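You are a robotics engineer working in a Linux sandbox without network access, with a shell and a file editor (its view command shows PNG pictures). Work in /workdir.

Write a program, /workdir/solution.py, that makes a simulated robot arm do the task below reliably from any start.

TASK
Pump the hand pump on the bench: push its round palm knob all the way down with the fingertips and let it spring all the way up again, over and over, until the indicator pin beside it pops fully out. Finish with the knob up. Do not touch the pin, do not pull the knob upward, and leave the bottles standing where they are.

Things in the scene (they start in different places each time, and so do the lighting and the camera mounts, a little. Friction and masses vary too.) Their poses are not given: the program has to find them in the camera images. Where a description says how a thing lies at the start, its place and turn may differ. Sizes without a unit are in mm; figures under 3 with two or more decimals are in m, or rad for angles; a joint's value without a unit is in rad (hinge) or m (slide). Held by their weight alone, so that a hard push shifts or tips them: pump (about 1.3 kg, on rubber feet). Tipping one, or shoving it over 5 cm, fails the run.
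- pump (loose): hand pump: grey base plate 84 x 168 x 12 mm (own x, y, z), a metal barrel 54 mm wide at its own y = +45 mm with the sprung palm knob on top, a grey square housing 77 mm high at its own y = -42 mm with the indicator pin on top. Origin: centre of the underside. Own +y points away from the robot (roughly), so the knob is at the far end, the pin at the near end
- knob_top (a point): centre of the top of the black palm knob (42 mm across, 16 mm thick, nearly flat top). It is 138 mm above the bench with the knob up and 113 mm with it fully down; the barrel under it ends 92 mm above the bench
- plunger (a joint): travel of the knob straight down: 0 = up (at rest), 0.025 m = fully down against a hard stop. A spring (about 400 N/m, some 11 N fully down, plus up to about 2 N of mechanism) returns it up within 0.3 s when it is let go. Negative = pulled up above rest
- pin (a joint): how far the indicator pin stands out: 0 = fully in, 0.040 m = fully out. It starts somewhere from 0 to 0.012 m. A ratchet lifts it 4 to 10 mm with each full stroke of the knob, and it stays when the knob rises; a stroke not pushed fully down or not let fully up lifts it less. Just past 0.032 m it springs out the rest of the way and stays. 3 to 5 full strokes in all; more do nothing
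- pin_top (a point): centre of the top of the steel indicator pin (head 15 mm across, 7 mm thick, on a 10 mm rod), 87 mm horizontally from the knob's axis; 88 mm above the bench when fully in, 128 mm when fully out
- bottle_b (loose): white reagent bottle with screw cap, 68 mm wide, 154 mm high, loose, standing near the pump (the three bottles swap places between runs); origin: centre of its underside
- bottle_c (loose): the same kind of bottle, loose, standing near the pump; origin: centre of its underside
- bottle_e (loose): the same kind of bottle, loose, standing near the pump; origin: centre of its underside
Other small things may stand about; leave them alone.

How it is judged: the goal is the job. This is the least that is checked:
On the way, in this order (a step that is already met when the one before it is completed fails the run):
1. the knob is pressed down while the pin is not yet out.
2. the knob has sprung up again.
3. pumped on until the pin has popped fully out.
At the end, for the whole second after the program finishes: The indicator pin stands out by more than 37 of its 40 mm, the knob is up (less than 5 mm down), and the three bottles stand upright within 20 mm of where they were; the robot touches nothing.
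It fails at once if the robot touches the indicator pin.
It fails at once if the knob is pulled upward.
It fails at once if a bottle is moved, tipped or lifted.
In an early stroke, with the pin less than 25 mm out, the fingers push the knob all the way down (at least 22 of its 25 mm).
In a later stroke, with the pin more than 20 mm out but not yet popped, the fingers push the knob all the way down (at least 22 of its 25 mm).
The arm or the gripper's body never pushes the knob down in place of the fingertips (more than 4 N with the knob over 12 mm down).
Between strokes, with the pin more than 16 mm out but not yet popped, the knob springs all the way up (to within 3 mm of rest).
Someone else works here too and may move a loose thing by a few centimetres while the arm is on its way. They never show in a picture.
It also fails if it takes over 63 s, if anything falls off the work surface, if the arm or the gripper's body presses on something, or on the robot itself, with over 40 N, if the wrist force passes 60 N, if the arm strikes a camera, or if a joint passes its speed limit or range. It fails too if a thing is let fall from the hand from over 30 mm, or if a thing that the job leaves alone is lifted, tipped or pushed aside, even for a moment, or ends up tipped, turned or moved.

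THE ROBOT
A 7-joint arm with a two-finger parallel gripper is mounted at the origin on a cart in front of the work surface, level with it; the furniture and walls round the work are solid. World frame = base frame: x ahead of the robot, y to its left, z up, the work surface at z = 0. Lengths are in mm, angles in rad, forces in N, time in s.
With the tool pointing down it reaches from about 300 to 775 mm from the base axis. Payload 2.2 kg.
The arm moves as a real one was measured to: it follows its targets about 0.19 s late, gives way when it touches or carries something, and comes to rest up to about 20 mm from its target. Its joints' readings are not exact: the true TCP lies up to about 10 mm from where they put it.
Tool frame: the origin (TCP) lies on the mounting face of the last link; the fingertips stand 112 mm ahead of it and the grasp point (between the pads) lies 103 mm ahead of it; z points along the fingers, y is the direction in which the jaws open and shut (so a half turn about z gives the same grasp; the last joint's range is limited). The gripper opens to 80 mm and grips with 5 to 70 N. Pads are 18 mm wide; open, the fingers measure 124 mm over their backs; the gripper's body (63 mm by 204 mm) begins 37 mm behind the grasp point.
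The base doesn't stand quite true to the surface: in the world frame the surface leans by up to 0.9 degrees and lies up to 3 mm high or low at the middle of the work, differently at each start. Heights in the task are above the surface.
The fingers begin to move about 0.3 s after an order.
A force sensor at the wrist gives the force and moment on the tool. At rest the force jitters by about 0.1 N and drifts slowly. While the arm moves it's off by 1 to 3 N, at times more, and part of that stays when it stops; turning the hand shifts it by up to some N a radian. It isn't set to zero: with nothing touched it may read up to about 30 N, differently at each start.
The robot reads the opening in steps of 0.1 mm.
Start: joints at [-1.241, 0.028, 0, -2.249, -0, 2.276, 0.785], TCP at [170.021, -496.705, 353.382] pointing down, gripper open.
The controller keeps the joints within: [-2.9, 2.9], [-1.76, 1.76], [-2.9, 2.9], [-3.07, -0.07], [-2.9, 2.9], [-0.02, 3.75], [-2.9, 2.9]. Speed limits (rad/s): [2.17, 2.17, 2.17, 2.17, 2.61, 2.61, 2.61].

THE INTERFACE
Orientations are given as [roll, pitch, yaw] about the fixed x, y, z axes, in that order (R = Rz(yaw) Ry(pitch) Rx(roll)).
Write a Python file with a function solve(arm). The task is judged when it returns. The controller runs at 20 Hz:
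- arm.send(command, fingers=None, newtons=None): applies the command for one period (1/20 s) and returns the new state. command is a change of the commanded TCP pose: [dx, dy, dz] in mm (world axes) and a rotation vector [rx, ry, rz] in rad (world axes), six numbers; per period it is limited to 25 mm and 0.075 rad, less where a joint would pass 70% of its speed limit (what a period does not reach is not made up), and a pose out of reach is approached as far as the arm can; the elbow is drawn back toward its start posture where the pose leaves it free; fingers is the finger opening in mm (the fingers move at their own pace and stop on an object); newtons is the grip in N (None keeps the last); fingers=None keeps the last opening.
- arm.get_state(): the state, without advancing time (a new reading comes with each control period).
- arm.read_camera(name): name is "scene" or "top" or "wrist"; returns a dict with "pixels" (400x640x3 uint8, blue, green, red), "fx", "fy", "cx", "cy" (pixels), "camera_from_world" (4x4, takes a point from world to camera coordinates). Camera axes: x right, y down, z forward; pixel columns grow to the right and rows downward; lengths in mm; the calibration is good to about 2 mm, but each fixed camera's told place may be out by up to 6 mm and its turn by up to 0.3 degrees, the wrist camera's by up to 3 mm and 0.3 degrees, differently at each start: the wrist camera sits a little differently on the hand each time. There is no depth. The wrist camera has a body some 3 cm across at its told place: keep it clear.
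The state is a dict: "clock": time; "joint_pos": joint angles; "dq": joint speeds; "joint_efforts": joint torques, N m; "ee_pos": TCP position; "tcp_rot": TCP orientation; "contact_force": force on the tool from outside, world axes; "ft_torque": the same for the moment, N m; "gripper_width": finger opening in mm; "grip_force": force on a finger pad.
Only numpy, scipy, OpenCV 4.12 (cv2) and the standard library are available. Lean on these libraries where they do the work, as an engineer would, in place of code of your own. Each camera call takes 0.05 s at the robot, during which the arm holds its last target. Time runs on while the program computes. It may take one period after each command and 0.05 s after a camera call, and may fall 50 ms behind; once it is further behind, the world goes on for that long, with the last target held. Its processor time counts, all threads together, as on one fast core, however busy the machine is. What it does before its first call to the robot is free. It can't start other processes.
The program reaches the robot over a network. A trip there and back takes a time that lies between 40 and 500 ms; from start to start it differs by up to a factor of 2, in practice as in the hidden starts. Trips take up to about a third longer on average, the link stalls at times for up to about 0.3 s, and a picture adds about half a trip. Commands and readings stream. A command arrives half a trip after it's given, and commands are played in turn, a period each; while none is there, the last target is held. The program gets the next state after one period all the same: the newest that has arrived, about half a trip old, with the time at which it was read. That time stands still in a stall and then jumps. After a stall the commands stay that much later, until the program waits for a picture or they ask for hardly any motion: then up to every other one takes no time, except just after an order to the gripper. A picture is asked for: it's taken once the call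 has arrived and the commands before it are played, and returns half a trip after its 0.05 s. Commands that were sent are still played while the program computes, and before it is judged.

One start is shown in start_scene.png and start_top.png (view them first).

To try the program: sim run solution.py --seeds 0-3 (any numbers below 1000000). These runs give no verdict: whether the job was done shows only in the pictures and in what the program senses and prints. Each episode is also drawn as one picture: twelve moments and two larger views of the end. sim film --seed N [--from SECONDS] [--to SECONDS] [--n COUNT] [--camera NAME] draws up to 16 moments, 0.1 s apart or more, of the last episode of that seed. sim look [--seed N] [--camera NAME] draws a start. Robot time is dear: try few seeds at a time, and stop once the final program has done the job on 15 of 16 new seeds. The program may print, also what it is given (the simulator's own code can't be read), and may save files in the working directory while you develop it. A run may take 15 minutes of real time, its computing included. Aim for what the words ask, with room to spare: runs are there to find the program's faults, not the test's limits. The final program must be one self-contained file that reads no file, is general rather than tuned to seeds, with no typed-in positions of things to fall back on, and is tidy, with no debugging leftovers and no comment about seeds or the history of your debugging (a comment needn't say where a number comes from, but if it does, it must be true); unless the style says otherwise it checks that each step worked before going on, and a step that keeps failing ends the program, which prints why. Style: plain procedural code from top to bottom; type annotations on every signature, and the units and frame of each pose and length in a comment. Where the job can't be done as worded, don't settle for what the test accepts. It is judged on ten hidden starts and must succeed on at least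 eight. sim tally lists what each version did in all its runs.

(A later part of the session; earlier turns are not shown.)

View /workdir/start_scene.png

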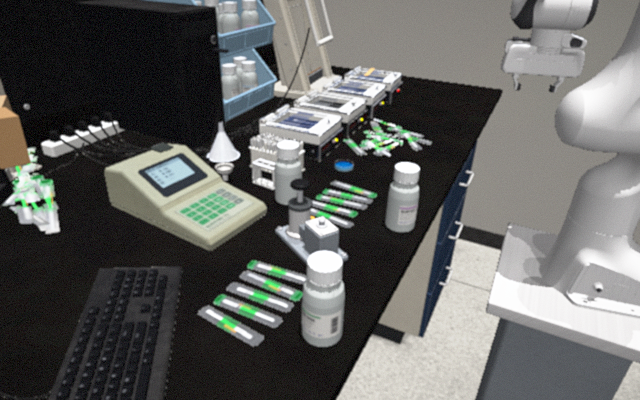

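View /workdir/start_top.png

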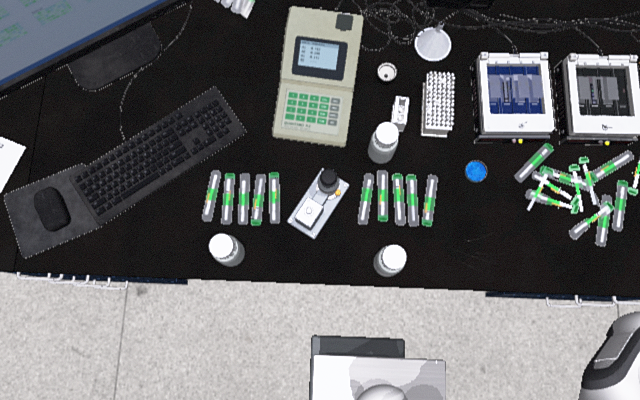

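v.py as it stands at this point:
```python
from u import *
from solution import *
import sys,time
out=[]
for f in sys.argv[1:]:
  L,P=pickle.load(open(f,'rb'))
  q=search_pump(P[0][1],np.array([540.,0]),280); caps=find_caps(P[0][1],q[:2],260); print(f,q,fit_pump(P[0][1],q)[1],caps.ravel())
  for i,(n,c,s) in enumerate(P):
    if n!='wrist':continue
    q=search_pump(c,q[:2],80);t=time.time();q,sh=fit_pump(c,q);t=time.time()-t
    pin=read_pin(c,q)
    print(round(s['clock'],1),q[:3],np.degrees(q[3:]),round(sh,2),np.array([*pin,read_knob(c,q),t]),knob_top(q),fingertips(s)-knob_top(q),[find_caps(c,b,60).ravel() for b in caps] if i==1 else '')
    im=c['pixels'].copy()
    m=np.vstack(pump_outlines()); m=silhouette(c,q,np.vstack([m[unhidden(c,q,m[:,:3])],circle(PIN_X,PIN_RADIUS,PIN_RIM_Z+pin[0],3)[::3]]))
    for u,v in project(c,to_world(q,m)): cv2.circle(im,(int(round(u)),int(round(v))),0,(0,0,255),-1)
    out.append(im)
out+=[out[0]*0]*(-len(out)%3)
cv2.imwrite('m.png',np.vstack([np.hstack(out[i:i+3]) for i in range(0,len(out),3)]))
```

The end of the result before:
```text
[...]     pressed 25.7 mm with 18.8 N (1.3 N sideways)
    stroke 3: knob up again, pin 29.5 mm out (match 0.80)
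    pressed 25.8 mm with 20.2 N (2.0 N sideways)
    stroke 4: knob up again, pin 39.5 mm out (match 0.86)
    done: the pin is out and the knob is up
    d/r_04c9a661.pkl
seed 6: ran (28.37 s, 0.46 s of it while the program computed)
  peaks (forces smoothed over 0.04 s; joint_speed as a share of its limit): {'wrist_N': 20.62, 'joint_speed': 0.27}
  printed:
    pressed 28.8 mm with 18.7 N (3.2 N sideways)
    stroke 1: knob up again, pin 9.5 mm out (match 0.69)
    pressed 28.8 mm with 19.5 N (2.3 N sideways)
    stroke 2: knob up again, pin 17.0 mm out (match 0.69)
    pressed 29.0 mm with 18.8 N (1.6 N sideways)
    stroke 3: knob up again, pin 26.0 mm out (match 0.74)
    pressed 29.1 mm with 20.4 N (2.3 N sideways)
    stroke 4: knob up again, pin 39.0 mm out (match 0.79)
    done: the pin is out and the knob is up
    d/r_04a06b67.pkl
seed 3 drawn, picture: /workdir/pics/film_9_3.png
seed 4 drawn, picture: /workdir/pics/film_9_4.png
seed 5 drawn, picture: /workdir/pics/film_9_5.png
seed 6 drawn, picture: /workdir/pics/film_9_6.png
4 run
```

View /workdir/pics/film_9_4.png

```bash
cd /workdir; python3 v.py d/r_04574400.pkl d/r_04a06b67.pkl d/r_04c9a661.pkl; cat solution.py
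```

View /workdir/m.png

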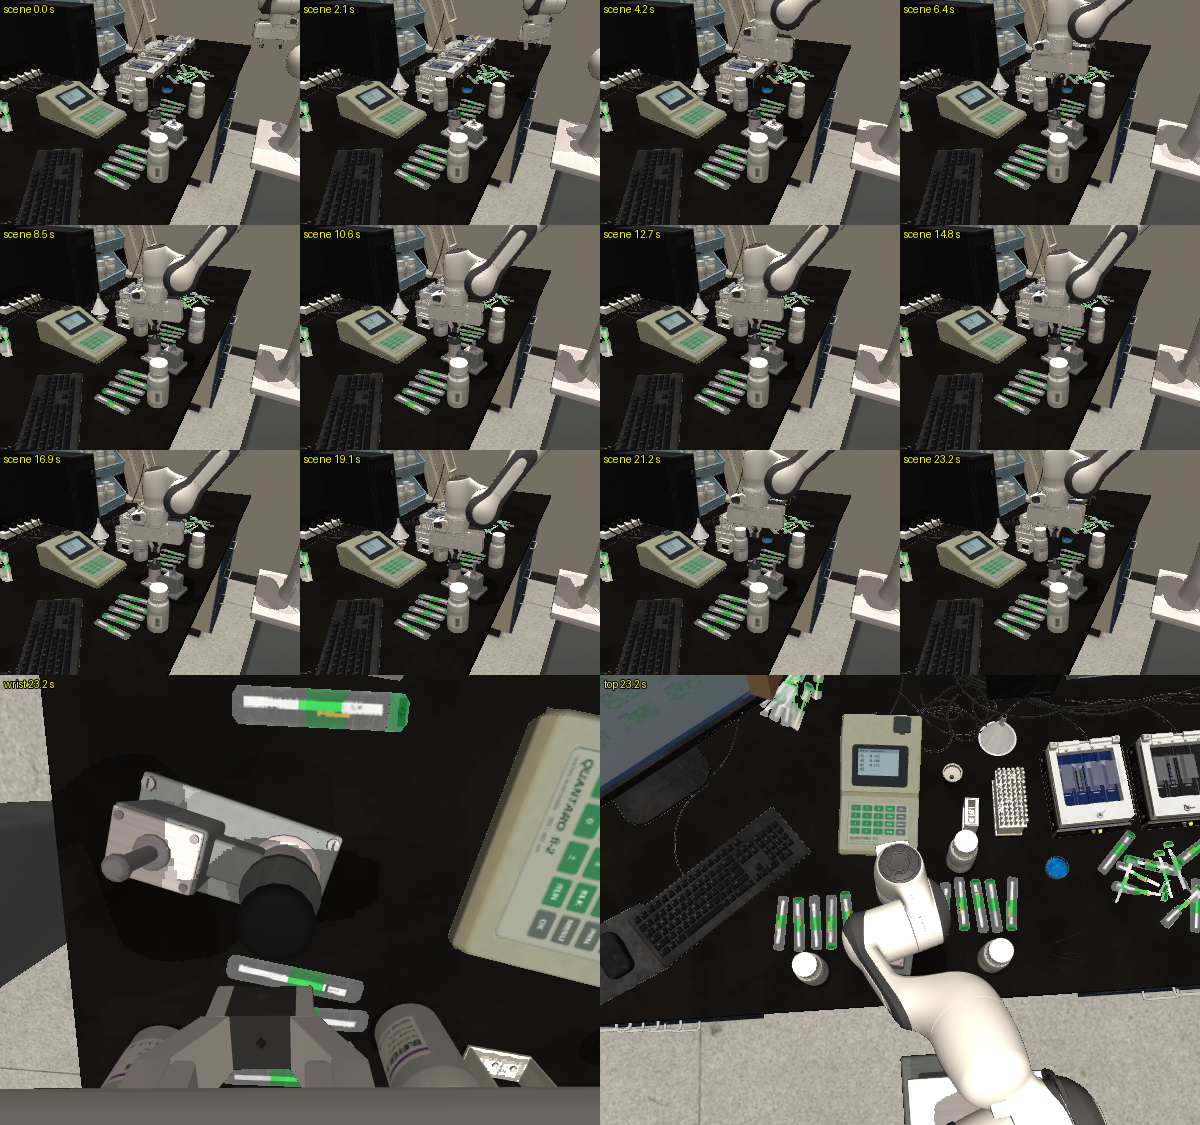

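```text
d/r_04574400.pkl [470.   162.     0.     0.     0.    -0.23] 0.9473684210526315 [408. -56. 656.  -4. 408. 364.]
5.2 [482.85 152.51   5.7 ] [ -0.82  -0.41 -11.45] 0.9 [3.5  0.67 3.   0.06] [526.38 145.71 144.  ] [ -4.44 -58.53 104.98] [array([], dtype=float64), array([], dtype=float64), array([], dtype=float64)]
7.4 [483.4  154.81   5.8 ] [ -0.64  -0.47 -11.1 ] 0.77 [10.75  0.74  0.5   0.07] [526.74 147.88 144.16] [-5.   -3.05 28.94] 
9.8 [482.37 155.89   4.91] [  0.24  -0.84 -11.19] 0.71 [18.    0.73 27.    0.09] [524.41 146.99 143.55] [  0.23   0.11 -23.68] 
11.7 [483.33 154.89   5.97] [ -0.72  -0.4  -11.18] 0.78 [20.25  0.68  0.5   0.06] [526.86 148.04 144.27] [ 6.84 -0.04 24.18] 
14.1 [482.07 156.01   4.83] [  0.27  -0.78 -11.27] 0.7 [25.25  0.71 27.    0.09] [524.24 146.94 143.42] [ -1.12   0.34 -23.37] 
15.9 [483.38 155.09   6.11] [ -0.6   -0.46 -10.99] 0.77 [26.    0.74  0.5   0.08] [526.73 148.14 144.46] [ 0.1  -0.09 24.21] 
18.4 [482.15 156.05   4.89] [  0.28  -0.84 -11.22] 0.71 [40.25  0.46 27.    0.1 ] [524.18 147.02 143.53] [ -1.81   0.36 -23.52] 
20.3 [483.33 155.08   6.11] [ -0.64  -0.42 -11.13] 0.78 [39.25  0.81  0.5   0.08] [526.77 148.1  144.43] [-0.08  0.05 24.14] 
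21.7 [483.95 154.3    6.68] [ -0.68  -0.43 -11.35] 0.71 [39.5   0.77  1.    0.06] [527.38 147.25 145.  ] [-0.25  0.84 66.98] 
d/r_04a06b67.pkl [440.   144.     0.     0.     0.     0.15] 0.9317269076305221 [658.  28. 420. -96. 402. 338.]
5.3 [448.09 139.61  10.03] [-0.66 -0.03 10.58] 0.91 [-0.5   0.6   3.    0.06] [491.95 149.41 148.05] [ 24.72 -56.9  100.59] [array([], dtype=float64), array([], dtype=float64), array([], dtype=float64)]
7.5 [448.51 142.76  10.26] [-0.29 -0.23 11.06] 0.93 [1.   0.81 0.75 0.07] [492.   151.98 148.43] [-2.08 -2.52 29.94] 
10.0 [443.18 142.48   4.9 ] [ 0.82  1.59 10.98] 0.56 [12.5  0.6 24.5  0.1] [491.49 149.83 141.58] [ -0.83   2.06 -22.01] 
11.9 [448.26 143.04  10.29] [-0.28 -0.18 11.15] 0.92 [9.5  0.69 0.5  0.06] [491.84 152.33 148.43] [ 4.36 -1.43 24.37] 
14.4 [448.61 143.63  10.48] [-3.96 -0.94 15.93] 0.33 [19.5   0.6   1.5   0.08] [487.09 164.53 148.87] [ -0.02 -13.09 -29.26] 
16.4 [448.33 143.24  10.51] [-0.28 -0.19 11.19] 0.91 [17.    0.7   0.75  0.06] [491.89 152.55 148.66] [-0.05 -0.31 24.17] 
18.9 [448.7  143.81  10.44] [-3.87 -1.23 15.76] 0.36 [28.25  0.36  2.    0.08] [486.62 164.18 149.06] [  0.51 -12.43 -29.4 ] 
20.9 [448.37 143.3   10.57] [-0.21 -0.19 11.15] 0.88 [26.    0.74  0.5   0.05] [491.98 152.41 148.71] [-0.12  0.16 24.15] 
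23.4 [448.42 143.74  10.18] [-3.62 -1.2  15.47] 0.34 [0.75 0.35 3.5  0.08] [486.68 163.37 148.82] [  0.28 -11.8  -29.21] 
25.4 [448.37 143.31  10.62] [-0.21 -0.2  11.14] 0.89 [39.    0.79  0.5   0.05] [491.94 152.41 148.78] [ 0.05  0.02 24.08] 
26.7 [448.75 142.53  10.86] [-0.23 -0.29 10.98] 0.83 [38.75  0.78  1.25  0.05] [492.14 151.5  149.09] [ 0.3   0.9  62.81] 
d/r_04c9a661.pkl [482.   140.     0.     0.     0.     0.07] 0.9271255060728745 [660.  26. 392. -32. 398. 322.]
5.5 [491.29 134.15   2.63] [-0.01 -0.8   4.31] 0.98 [-0.75  0.66  6.    0.05] [534.24 137.41 141.24] [ 14.98 -54.9  113.31] [array([], dtype=float64), array([], dtype=float64), array([], dtype=float64)]
7.7 [491.42 136.81   2.52] [ 0.24 -0.93  4.67] 0.9 [3.25 0.72 0.5  0.06] [534.08 139.72 141.23] [-1.59 -2.37 29.79] 
10.1 [488.39 135.45  -0.66] [-2.98 -0.08  7.93] 0.39 [15.    0.55  3.5   0.07] [531.78 148.74 137.22] [  1.55  -9.16 -21.46] 
12.0 [491.3  137.04   2.62] [ 0.2  -0.87  4.81] 0.91 [13.25  0.75  0.75  0.05] [534.09 140.15 141.29] [ 3.87 -1.07 24.43] 
14.5 [488.26 135.72  -0.38] [-3.34  0.24  8.57] 0.39 [24.5   0.55  1.25  0.06] [532.11 150.45 137.2 ] [ -1.91 -10.69 -21.39] 
16.4 [491.39 137.25   2.84] [ 0.26 -0.94  4.87] 0.9 [21.25  0.7   0.75  0.05] [534.01 140.26 141.56] [ 0.07 -0.09 24.2 ] 
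19.0 [488.09 135.38  -0.77] [-3.46  0.17  8.45] 0.38 [33.75  0.43  0.75  0.06] [531.77 150.28 136.85] [ -2.16 -10.34 -20.99] 
20.9 [491.37 137.24   2.9 ] [ 0.32 -0.93  4.86] 0.85 [29.5   0.8   0.75  0.08] [534.05 140.1  141.61] [-0.06  0.18 24.14] 
23.4 [488.05 135.73  -0.57] [-3.27  0.3   8.51] 0.39 [1.75 0.36 1.25 0.09] [532.1  150.27 136.97] [ -2.41 -10.44 -21.16] 
25.3 [491.36 137.26   2.74] [ 0.35 -0.93  4.82] 0.86 [39.5   0.86  0.5   0.07] [534.04 140.02 141.45] [ 0.    0.11 24.32] 
26.7 [491.92 136.42   3.43] [ 0.22 -0.95  4.69] 0.88 [39.25  0.8   1.    0.07] [534.53 139.4  142.16] [-0.03  0.66 69.93] 
"""Pump the hand pump with closed fingertips until its indicator pin pops out.

Lengths are in mm, angles in rad, forces in N, times in s. "World" is the robot's base frame.
Pump frame: origin at the centre of the underside, x from the pin toward the knob, z up.
A pump pose is [x, y, z, roll, pitch, yaw] of that frame in the world frame.
A hand pose is [x, y, z, yaw]: the TCP in the world frame, with the fingers pointing down.
An outline is the level rim of a part: rows of [point, normal, half the rim's thickness].
"""
from typing import Any

import cv2
import numpy as np
from scipy.ndimage import label, map_coordinates, maximum_filter
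from scipy.optimize import least_squares
from scipy.spatial.transform import Rotation

# Pump: mm, pump frame.
PLATE_HALF, PLATE_Z = (83.5, 41.7), 8.0         # half sizes, and the middle of its edge
LID_HALF, LID_Z = (28.8, 21.9), 75.8            # lid of the pin's housing
BARREL_RADIUS, BARREL_Z = 27.0, 92.0
KNOB_X, KNOB_RADIUS, KNOB_TOP, KNOB_RIM_Z = 45.0, 20.4, 138.0, 132.0
PIN_X, PIN_RADIUS, PIN_RIM_Z = -42.0, 7.2, 84.5  # rim of the head with the pin fully in
TRAVEL = 25.0                                   # of the knob
PIN_POPPED = 36.0                               # the pin rests either below 32 or at 40
# Bottles: mm above the bench and from their own axis.
CAP_RADIUS, CAP_Z = 26.0, 154.0

# Hand: mm, tool frame.
FINGERTIP = 112.0
BODY_HALF = (31.5, 102.0)
CAMERA_X = 67.0                                 # the wrist camera sits this far out along x
# Heights of the fingertips above the knob's top, mm.
SURVEY_HEIGHT, HOVER_HEIGHT = 120.0, 28.0

PERIOD = 0.05                                   # s
STOP_FORCE = 17.0                               # N; spring and mechanism give 13 at most
PRESS_FORCE = 20.0                              # N, aimed for at the hard stop
ABORT_FORCE = 35.0                              # N
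ARM_STIFFNESS = 0.8                             # N per mm of target offset, roughly
SIDE_STIFFNESS = 2.0                            # N per mm, sideways
SAG = 4.0                                       # mm that the hand rests below its target
DRAW_BACK = 0.45                                # mm toward the base per mm of press offset
MIN_STROKES, MAX_STROKES = 3, 8
LAST_STROKE_TIME = 50.0                         # s; no stroke is begun later than this


class StepFailed(Exception):
    """A step did not work; the message says why."""


# ---------------------------------------------------------------- geometry

def to_world(pump: np.ndarray, points: np.ndarray) -> np.ndarray:
    """Pump-frame points (mm) in the world frame (mm)."""
    return points @ Rotation.from_euler("xyz", pump[3:]).as_matrix().T + pump[:3]


def eye_place(shot: dict, pump: np.ndarray) -> np.ndarray:
    """Where the camera is: mm, pump frame."""
    eye = np.linalg.inv(shot["camera_from_world"])[:3, 3]
    return Rotation.from_euler("xyz", pump[3:]).apply(eye - pump[:3], inverse=True)


def knob_top(pump: np.ndarray) -> np.ndarray:
    """Centre of the knob's top at rest: mm, world frame."""
    return to_world(pump, np.array([KNOB_X, 0.0, KNOB_TOP]))


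def project(shot: dict, points: np.ndarray) -> np.ndarray:
    """World points (mm) as pixels (column, row)."""
    pose = np.asarray(shot["camera_from_world"])
    seen = points @ pose[:3, :3].T + pose[:3, 3]
    return seen[..., :2] / seen[..., 2:] * [shot["fx"], shot["fy"]] + [shot["cx"], shot["cy"]]


def box_distance(places: np.ndarray, centre: np.ndarray, yaw: float, half: tuple[float, float]) -> np.ndarray:
    """Distances (mm) of places from a rectangle turned by yaw about centre; all mm, world x and y."""
    c, s = np.cos(yaw), np.sin(yaw)
    return np.linalg.norm(np.maximum(abs((places - centre) @ np.array([[c, -s], [s, c]])) - half, 0.0), axis=1)


def fingertips(state: dict) -> np.ndarray:
    """Where the arm's readings put the fingertips: mm, world frame."""
    return state["ee_pos"] + Rotation.from_euler("xyz", state["tcp_rot"]).apply([0.0, 0.0, FINGERTIP])


def circle(x: float, radius: float, z: float, thickness: float) -> np.ndarray:
    """Outline of a disc about (x, 0, z), with outward normals; all mm, in the frame of its object."""
    angle = np.linspace(0.0, 2 * np.pi, 48, endpoint=False)
    normal = np.column_stack([np.cos(angle), np.sin(angle), 0 * angle])
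    return np.column_stack([[x, 0.0, z] + radius * normal, normal, np.full_like(angle, thickness / 2)])


def rectangle(x: float, half: tuple[float, float], z: float, thickness: float, spacing: float) -> np.ndarray:
    """Outline of a slab about (x, 0, z), less its corners, with outward normals; all mm, pump frame."""
    rows = []
    for side in (-1.0, 1.0):
        rows += [[x + side * half[0], t, z, side, 0, 0] for t in np.arange(4 - half[1], half[1] - 3, spacing)]
        rows += [[x + t, side * half[1], z, 0, side, 0] for t in np.arange(4 - half[0], half[0] - 3, spacing)]
    return np.column_stack([rows, np.full(len(rows), thickness / 2)])


def pump_outlines() -> list[np.ndarray]:
    """Plate, lid and knob outlines (mm, pump frame), turned so that the normals point to the darker side."""
    return [rectangle(0.0, PLATE_HALF, PLATE_Z, 6.0, 4.0),
            rectangle(PIN_X, LID_HALF, LID_Z, 2.7, 2.0),
            circle(KNOB_X, KNOB_RADIUS, KNOB_RIM_Z, 4.7) * [1, 1, 1, -1, -1, 1, -1]]


def silhouette(shot: dict, pump: np.ndarray, outline: np.ndarray) -> np.ndarray:
    """An outline's points as seen (mm, pump frame): its lower edge on the near side, its upper on the far."""
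    near = np.sign(((eye_place(shot, pump) - outline[:, :3]) * outline[:, 3:6]).sum(axis=1))
    return outline[:, :3] - np.outer(near * outline[:, 6], [0, 0, 1])


def project_edges(shot: dict, pump: np.ndarray, points: np.ndarray,
                  normals: np.ndarray) -> tuple[np.ndarray, np.ndarray]:
    """Edge points (mm, pump frame) and their normals as pixels and unit normals in the picture."""
    pixel = project(shot, to_world(pump, points))
    along = project(shot, to_world(pump, points + np.cross(normals, [0, 0, 1]))) - pixel
    return pixel, along[..., ::-1] * [1, -1] / np.linalg.norm(along, axis=-1, keepdims=True)


def unhidden(shot: dict, pump: np.ndarray, points: np.ndarray) -> np.ndarray:
    """Which pump-frame points (mm) are in the picture and not behind the housing, barrel or knob."""
    eye = eye_place(shot, pump)
    pixel = project(shot, to_world(pump, points))
    clear = np.all((pixel > 4) & (pixel < np.array(shot["pixels"].shape[1::-1]) - 5), axis=1)
    for z, radius in ((LID_Z / 2, 0.0), (LID_Z, 0.0), (BARREL_Z / 2, BARREL_RADIUS),
                      (BARREL_Z, BARREL_RADIUS), (KNOB_RIM_Z, KNOB_RADIUS)):
        x, y, _ = (points + (eye - points) * (z - points[:, 2:]) / (eye[2] - points[:, 2:])).T
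        if radius:
            inside = np.hypot(x - KNOB_X, y) < radius + 2
        else:
            inside = (abs(x - PIN_X) < LID_HALF[0] + 2) & (abs(y) < LID_HALF[1] + 2)
        clear &= ~(inside & (points[:, 2] < z - 8))
    return clear


# ---------------------------------------------------------------- vision

def brightness(shot: dict) -> np.ndarray:
    """Log grey levels, in which an edge is about as strong in shadow as in light."""
    return np.log(cv2.cvtColor(shot["pixels"], cv2.COLOR_BGR2GRAY).astype(np.float32) + 25.0)


def darkening(image: np.ndarray, blur: float, knee: float) -> np.ndarray:
    """Per pixel, a vector (column, row) toward the darker side; its length saturates at 1."""
    smooth = cv2.GaussianBlur(image, (0, 0), blur)
    slope = np.dstack([cv2.Sobel(smooth, cv2.CV_32F, 1, 0), cv2.Sobel(smooth, cv2.CV_32F, 0, 1)]) / -8
    return slope / np.sqrt((slope ** 2).sum(axis=2, keepdims=True) + knee ** 2)


def outline_scores(shot: dict, outlines: list[np.ndarray], headings: np.ndarray,
                   centre: np.ndarray, reach: float) -> tuple[np.ndarray, np.ndarray]:
    """Match level outlines at every place within reach (mm) of centre (mm, world x and y).

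    Returns the scores [heading, row, column], at most 1, and the places [row, column] (mm, world).
    """
    cell = 2.0
    border = int(max(np.linalg.norm(o[:, :2], axis=1).max() for o in outlines) / cell) + 2
    steps = cell * np.arange(-int(reach / cell) - border, int(reach / cell) + border + 1)
    places = np.dstack(np.meshgrid(centre[0] + steps, centre[1] + steps))
    size = len(steps) - 2 * border
    image = brightness(shot)
    scores = np.zeros((len(headings), size, size), np.float32)
    for outline in outlines:
        plane = np.dstack([places, np.full(places.shape[:2], outline[0, 2])])
        plan = cv2.remap(image, project(shot, plane).astype(np.float32), None,
                         cv2.INTER_LINEAR, borderMode=cv2.BORDER_REPLICATE)
        edges = darkening(plan, 1.3, 0.06)
        for score, heading in zip(scores, headings):
            turn = np.array([0.0, 0.0, 0.0, 0.0, 0.0, heading])
            column, row, _ = np.rint(to_world(turn, outline[:, :3]) / cell + border).astype(int).T
            template = np.zeros((2 * border + 1, 2 * border + 1, 2), np.float32)
            np.add.at(template, (row, column), to_world(turn, outline[:, 3:6])[:, :2])
            score += cv2.matchTemplate(edges, template, cv2.TM_CCORR)
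    return scores / sum(map(len, outlines)), places[border:-border, border:-border]


def search_pump(shot: dict, centre: np.ndarray, reach: float) -> np.ndarray:
    """Best pump pose with its origin within reach (mm) of centre (mm, world x and y)."""
    headings = np.linspace(-0.9, 0.9, 25)
    scores, places = outline_scores(shot, pump_outlines(), headings, centre, reach)
    turn, row, column = np.unravel_index(scores.argmax(), scores.shape)
    return np.array([*places[row, column], 0.0, 0.0, 0.0, headings[turn]])


def fit_pump(shot: dict, pump: np.ndarray) -> tuple[np.ndarray, float]:
    """Refine a pump pose on a picture; also gives the share of its visible outline that lies on edges."""
    model = np.vstack(pump_outlines())
    image = cv2.GaussianBlur(brightness(shot), (0, 0), 0.8)
    for span in (9.0, 6.0, 4.0, 3.0):                      # pixels searched either side
        seen = model[unhidden(shot, pump, model[:, :3])]
        if len(seen) < len(model) / 3:
            return pump, 0.0
        points = silhouette(shot, pump, seen)
        pixel, normal = project_edges(shot, pump, points, seen[:, 3:6])
        offsets = np.arange(-span, span + 0.1, 0.25)
        probes = pixel[:, None] + offsets[:, None] * normal[:, None]
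        profile = map_coordinates(image, [probes[..., 1], probes[..., 0]], order=1, mode="nearest")
        drop = profile[:, :-4] - profile[:, 4:]            # over one pixel
        found = drop.max(axis=1) > 0.03
        edge = pixel + offsets[2:-2][drop.argmax(axis=1), None] * normal

        def misses(pose: np.ndarray) -> np.ndarray:
            """Pixels from each found edge, then a penalty on roll and pitch."""
            off = ((project(shot, to_world(pose, points)) - edge) * normal).sum(axis=1)
            return np.append(off[found], 40.0 * pose[3:5])

        fit = least_squares(misses, pump, loss="soft_l1", f_scale=0.5, x_scale=[1, 1, 1, 0.01, 0.01, 0.01],
                            ftol=1e-4, max_nfev=20)
        pump = fit.x
    return pump, float((abs(fit.fun[:-2]) < 1.5).sum() / len(seen))


def find_caps(shot: dict, centre: np.ndarray, reach: float) -> np.ndarray:
    """Bottle caps within reach (mm) of centre, best match first; places in mm, world x and y."""
    scores, places = outline_scores(shot, [circle(0.0, CAP_RADIUS, CAP_Z, 0.0)], np.zeros(1), centre, reach)
    peaks = (scores[0] == maximum_filter(scores[0], 25)) & (scores[0] > 0.8)
    return places[peaks][np.argsort(-scores[0][peaks])]


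def edge_strength(shot: dict, pump: np.ndarray, outline: np.ndarray, lifts: np.ndarray) -> np.ndarray:
    """Darkening (-1 to 1) across an outline (mm, pump frame) as [lift (mm), small sideways nudge, point]."""
    edges = darkening(brightness(shot), 0.8, 0.012)
    sideways = np.cross(eye_place(shot, pump) - outline[:, :3].mean(axis=0), [0, 0, 1])
    nudges = np.outer(np.linspace(-1.2, 1.2, 7), sideways / np.linalg.norm(sideways))
    points = silhouette(shot, pump, outline) + nudges[:, None] + lifts[:, None, None, None] * [0, 0, 1]
    pixel, normal = project_edges(shot, pump, points, outline[:, 3:6])
    return sum(map_coordinates(edges[..., k], [pixel[..., 1], pixel[..., 0]], order=1) * normal[..., k]
               for k in (0, 1))


def peak(lifts: np.ndarray, match: np.ndarray) -> float:
    """Middle (mm) of the highest peak of a match over lifts (mm)."""
    runs, _ = label(match >= match.max() - 0.1)
    return float(lifts[runs == runs[match.argmax()]].mean())


def read_pin(shot: dict, pump: np.ndarray) -> tuple[float, float]:
    """How far the pin stands out (mm), and how well its head's outline matches there (0 to 1)."""
    lifts = np.arange(-2.0, 46.0, 0.5)
    strength = edge_strength(shot, pump, circle(PIN_X, PIN_RADIUS, PIN_RIM_Z, 3.0), lifts)
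    match = (strength ** 4).mean(axis=2).max(axis=1)       # lighter or darker than what is behind it
    return peak(lifts, match), float(match.max())


def read_knob(shot: dict, pump: np.ndarray) -> float:
    """How far the knob is down (mm), from the near side of its rim, dark against the barrel."""
    rim = pump_outlines()[2]
    toward_eye = eye_place(shot, pump)[:2] - [KNOB_X, 0.0]
    near = rim[:, 3:5] @ toward_eye < -0.6 * np.linalg.norm(toward_eye)
    lifts = np.arange(-TRAVEL - 2.0, 5.0, 0.5)
    match = (edge_strength(shot, pump, rim[near], lifts) ** 3).mean(axis=2).max(axis=1)
    return -peak(lifts, match)


def choose_yaw(pump: np.ndarray, bottles: np.ndarray) -> float:
    """Hand yaw (world) that keeps its body from the bottles (mm, world) and shows the pin aslant."""
    slants = np.linspace(0.9, 1.55, 14)                    # from the knob-to-pin line to the camera's side
    yaws = pump[5] + np.pi - slants
    gaps = np.array([box_distance(bottles, knob_top(pump)[:2], yaw, BODY_HALF).min(initial=np.inf)
                     for yaw in yaws]) - CAP_RADIUS
    best = np.argmax(np.minimum(gaps, 70.0) - 15.0 * abs(slants - 1.25))
    if gaps[best] < 5.0:
        raise StepFailed("a bottle stands too close to the knob for the hand")
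    return float(yaws[best])


# ---------------------------------------------------------------- motion
# `target` is the commanded hand pose; follow() keeps it up to date in place.

def follow(arm: Any, target: np.ndarray, waypoints: list[np.ndarray], speed: float,
           tare: np.ndarray | None = None) -> None:
    """Ease through hand poses at a mean speed (mm/s); given a tare (N, world), stop on a high force."""
    path = np.vstack([target, *waypoints])
    legs = np.linalg.norm(np.diff(path, axis=0) * [1, 1, 1, 200], axis=1)   # 1 rad counts as 200 mm
    length = np.concatenate([[0.0], np.cumsum(legs)])
    for u in np.linspace(0.0, 1.0, int(length[-1] / speed / PERIOD) + 5)[1:]:
        pose = np.array([np.interp(length[-1] * u * u * (3 - 2 * u), length, axis) for axis in path.T])
        step = pose - target
        state = arm.send([*step[:3], 0.0, 0.0, step[3]])
        target[:] = pose
        if tare is not None and np.linalg.norm(state["contact_force"] - tare) > ABORT_FORCE:
            raise StepFailed("the hand met more force than the pump needs")


def settle(arm: Any) -> tuple[dict, dict]:
    """Wrist picture and state with the arm at rest: the picture waits for all commands under way."""
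    for _ in range(10):
        arm.send([0.0] * 6)
    return arm.read_camera("wrist"), arm.get_state()


def swing_to(arm: Any, target: np.ndarray, goal: np.ndarray) -> None:
    """Go to a hand pose on an arc about the base, high over the bench."""
    radius = np.linspace(np.hypot(*target[:2]), np.hypot(*goal[:2]), 20)
    bearing = np.linspace(np.arctan2(target[1], target[0]), np.arctan2(goal[1], goal[0]), 20)
    arc = np.column_stack([radius * np.cos(bearing), radius * np.sin(bearing),
                           np.linspace(target[2:], goal[2:], 20)])
    follow(arm, target, list(arc[1:]), 260.0)


def hover_at(arm: Any, target: np.ndarray, goal: np.ndarray, tare: np.ndarray) -> None:
    """Come straight down onto a hand pose, so that joint friction leaves the offset it leaves in a stroke."""
    follow(arm, target, [goal + [0, 0, 40, 0], goal], 110.0, tare)


# ---------------------------------------------------------------- steps of the job

def locate_from_above(arm: Any) -> tuple[np.ndarray, np.ndarray]:
    """Rough pump pose and bottle places (mm, world) from the top camera, anywhere ahead within reach."""
    for _ in range(3):
        shot = arm.read_camera("top")
        pump = search_pump(shot, np.array([540.0, 0.0]), 280.0)
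        if fit_pump(shot, pump)[1] > 0.55:
            caps = find_caps(shot, pump[:2], 260.0)
            return pump, caps[box_distance(caps, pump[:2], pump[5], PLATE_HALF) > 15.0]   # not the pump's lid
    raise StepFailed("the top camera does not show the pump")


def look(arm: Any, pump: np.ndarray) -> tuple[np.ndarray, dict, dict]:
    """Pump pose from the wrist camera, sought around a guess, with the picture and the arm's state."""
    for _ in range(3):
        shot, state = settle(arm)
        fitted, share = fit_pump(shot, pump)
        if share < 0.55 or np.linalg.norm(fitted[:2] - pump[:2]) > 4.0:
            fitted, share = fit_pump(shot, search_pump(shot, pump[:2], 90.0))
        if share >= 0.5 and abs(fitted[2]) < 25.0:
            return fitted, shot, state
    raise StepFailed("the wrist camera does not show the pump")


def line_up(arm: Any, target: np.ndarray, pump: np.ndarray,
            bottles: np.ndarray) -> tuple[np.ndarray, dict, dict]:
    """Check that the closed fingers hang over the raised knob, and mend it if not. Returns as look()."""
    for _ in range(4):
        pump, shot, state = look(arm, pump)
        miss = knob_top(pump) + [0, 0, HOVER_HEIGHT] - fingertips(state)    # mm, world
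        if np.linalg.norm(miss[:2]) > 7.0 or abs(miss[2]) > 15.0:
            problem = "the fingers do not come to rest over the knob"
            goal = np.array([*(target[:3] + miss), choose_yaw(pump, bottles)])
            hover_at(arm, target, goal, state["contact_force"])
        elif state["gripper_width"] > 3.0:
            problem = "the fingers do not close"
        elif read_knob(shot, pump) > 5.0:
            problem = "the knob does not spring up"
        else:
            return pump, shot, state
    raise StepFailed(problem)


def stroke(arm: Any, target: np.ndarray, knob: np.ndarray, state: dict, push: np.ndarray) -> np.ndarray:
    """Press the knob (its top: mm, world) to its stop, and lift off it again.

    The arm gives way, so its target has to lie beyond the stop by `push` (mm, world).
    Returns that offset, corrected toward the wanted downward force and no sideways force.
    """
    tare = np.array(state["contact_force"])
    hover = target + np.append((knob - fingertips(state))[:2], [0.0, 0.0])
    touch = np.array([*hover[:2], knob[2] + FINGERTIP, hover[3]])
    stop = touch - [0, 0, TRAVEL, 0]
    waypoints = [touch]
    for _ in range(5):
        follow(arm, target, waypoints + [stop + np.append(push, 0.0)], 55.0, tare)
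        _, state = settle(arm)
        force = state["contact_force"] - tare
        depth = knob[2] - fingertips(state)[2]
        if depth > TRAVEL + 12.0:
            raise StepFailed("the fingers went past the knob")
        push = push + np.clip([*(force[:2] / SIDE_STIFFNESS), (force[2] - PRESS_FORCE) / ARM_STIFFNESS], -10, 10)
        if force[2] > STOP_FORCE and depth > TRAVEL - 10.0:
            print(f"pressed {depth:.1f} mm with {force[2]:.1f} N ({np.hypot(*force[:2]):.1f} N sideways)")
            follow(arm, target, [touch, hover], 90.0)
            return push
        waypoints = []
    raise StepFailed("the knob does not go down to its stop")


def pump_until_out(arm: Any, target: np.ndarray) -> None:
    """The job, from the start pose until the fingers hang over the knob with the pin out."""
    pump, bottles = locate_from_above(arm)

    # Survey with the wrist camera over the knob; the open fingers leave the bottles in view.
    yaw = choose_yaw(pump, bottles)
    camera_side = CAMERA_X * np.array([np.cos(yaw), np.sin(yaw), 0.0])
    swing_to(arm, target, np.array([*(knob_top(pump) - camera_side + [0, 0, SURVEY_HEIGHT + FINGERTIP]), yaw]))
    pump, shot, state = look(arm, pump)
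    arm.send([0.0] * 6, fingers=0.0, newtons=20.0)
    for bottle in bottles:                                 # one may have been moved meanwhile
        caps = find_caps(shot, bottle, 60.0)
        if len(caps):
            bottle[:] = caps[0]

    goal = np.array([*(knob_top(pump) + [0, 0, HOVER_HEIGHT + FINGERTIP + SAG]), choose_yaw(pump, bottles)])
    hover_at(arm, target, goal, state["contact_force"])
    pump, shot, state = line_up(arm, target, pump, bottles)

    outward = goal[:2] / np.linalg.norm(goal[:2])
    push = -PRESS_FORCE / ARM_STIFFNESS * np.array([*(DRAW_BACK * outward), 1.0])
    push[2] += target[2] - state["ee_pos"][2] - SAG        # allow for this arm's own sag
    for strokes in range(1, MAX_STROKES + 1):
        push = stroke(arm, target, knob_top(pump), state, push)
        pump, shot, state = line_up(arm, target, pump, bottles)
        pin, match = read_pin(shot, pump)
        print(f"stroke {strokes}: knob up again, pin {pin:.1f} mm out (match {match:.2f})")
        if strokes >= MIN_STROKES and pin > PIN_POPPED and match > 0.5:
            return
        if state["clock"] > LAST_STROKE_TIME:
            break
    raise StepFailed("the pin is still not seen to be out")


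def solve(arm: Any) -> None:
    """Pump until the pin is out, then lift the hand clear."""
    state = arm.get_state()
    target = np.array([*state["ee_pos"], state["tcp_rot"][2]])             # hand pose
    try:
        pump_until_out(arm, target)
        print("done: the pin is out and the knob is up")
    except StepFailed as failure:
        print(f"stopped: {failure}")
    clear = np.maximum(target, [-np.inf, -np.inf, KNOB_TOP + FINGERTIP + 80.0, -np.inf])
    follow(arm, target, [clear], 100.0)
    settle(arm)
```

```text
read_image /workdir/m.png failed: ret.returncode=1, ret.stderr=b'convert: the picture is 1920x4400 pixels; each side may be at most 4096\n'
```

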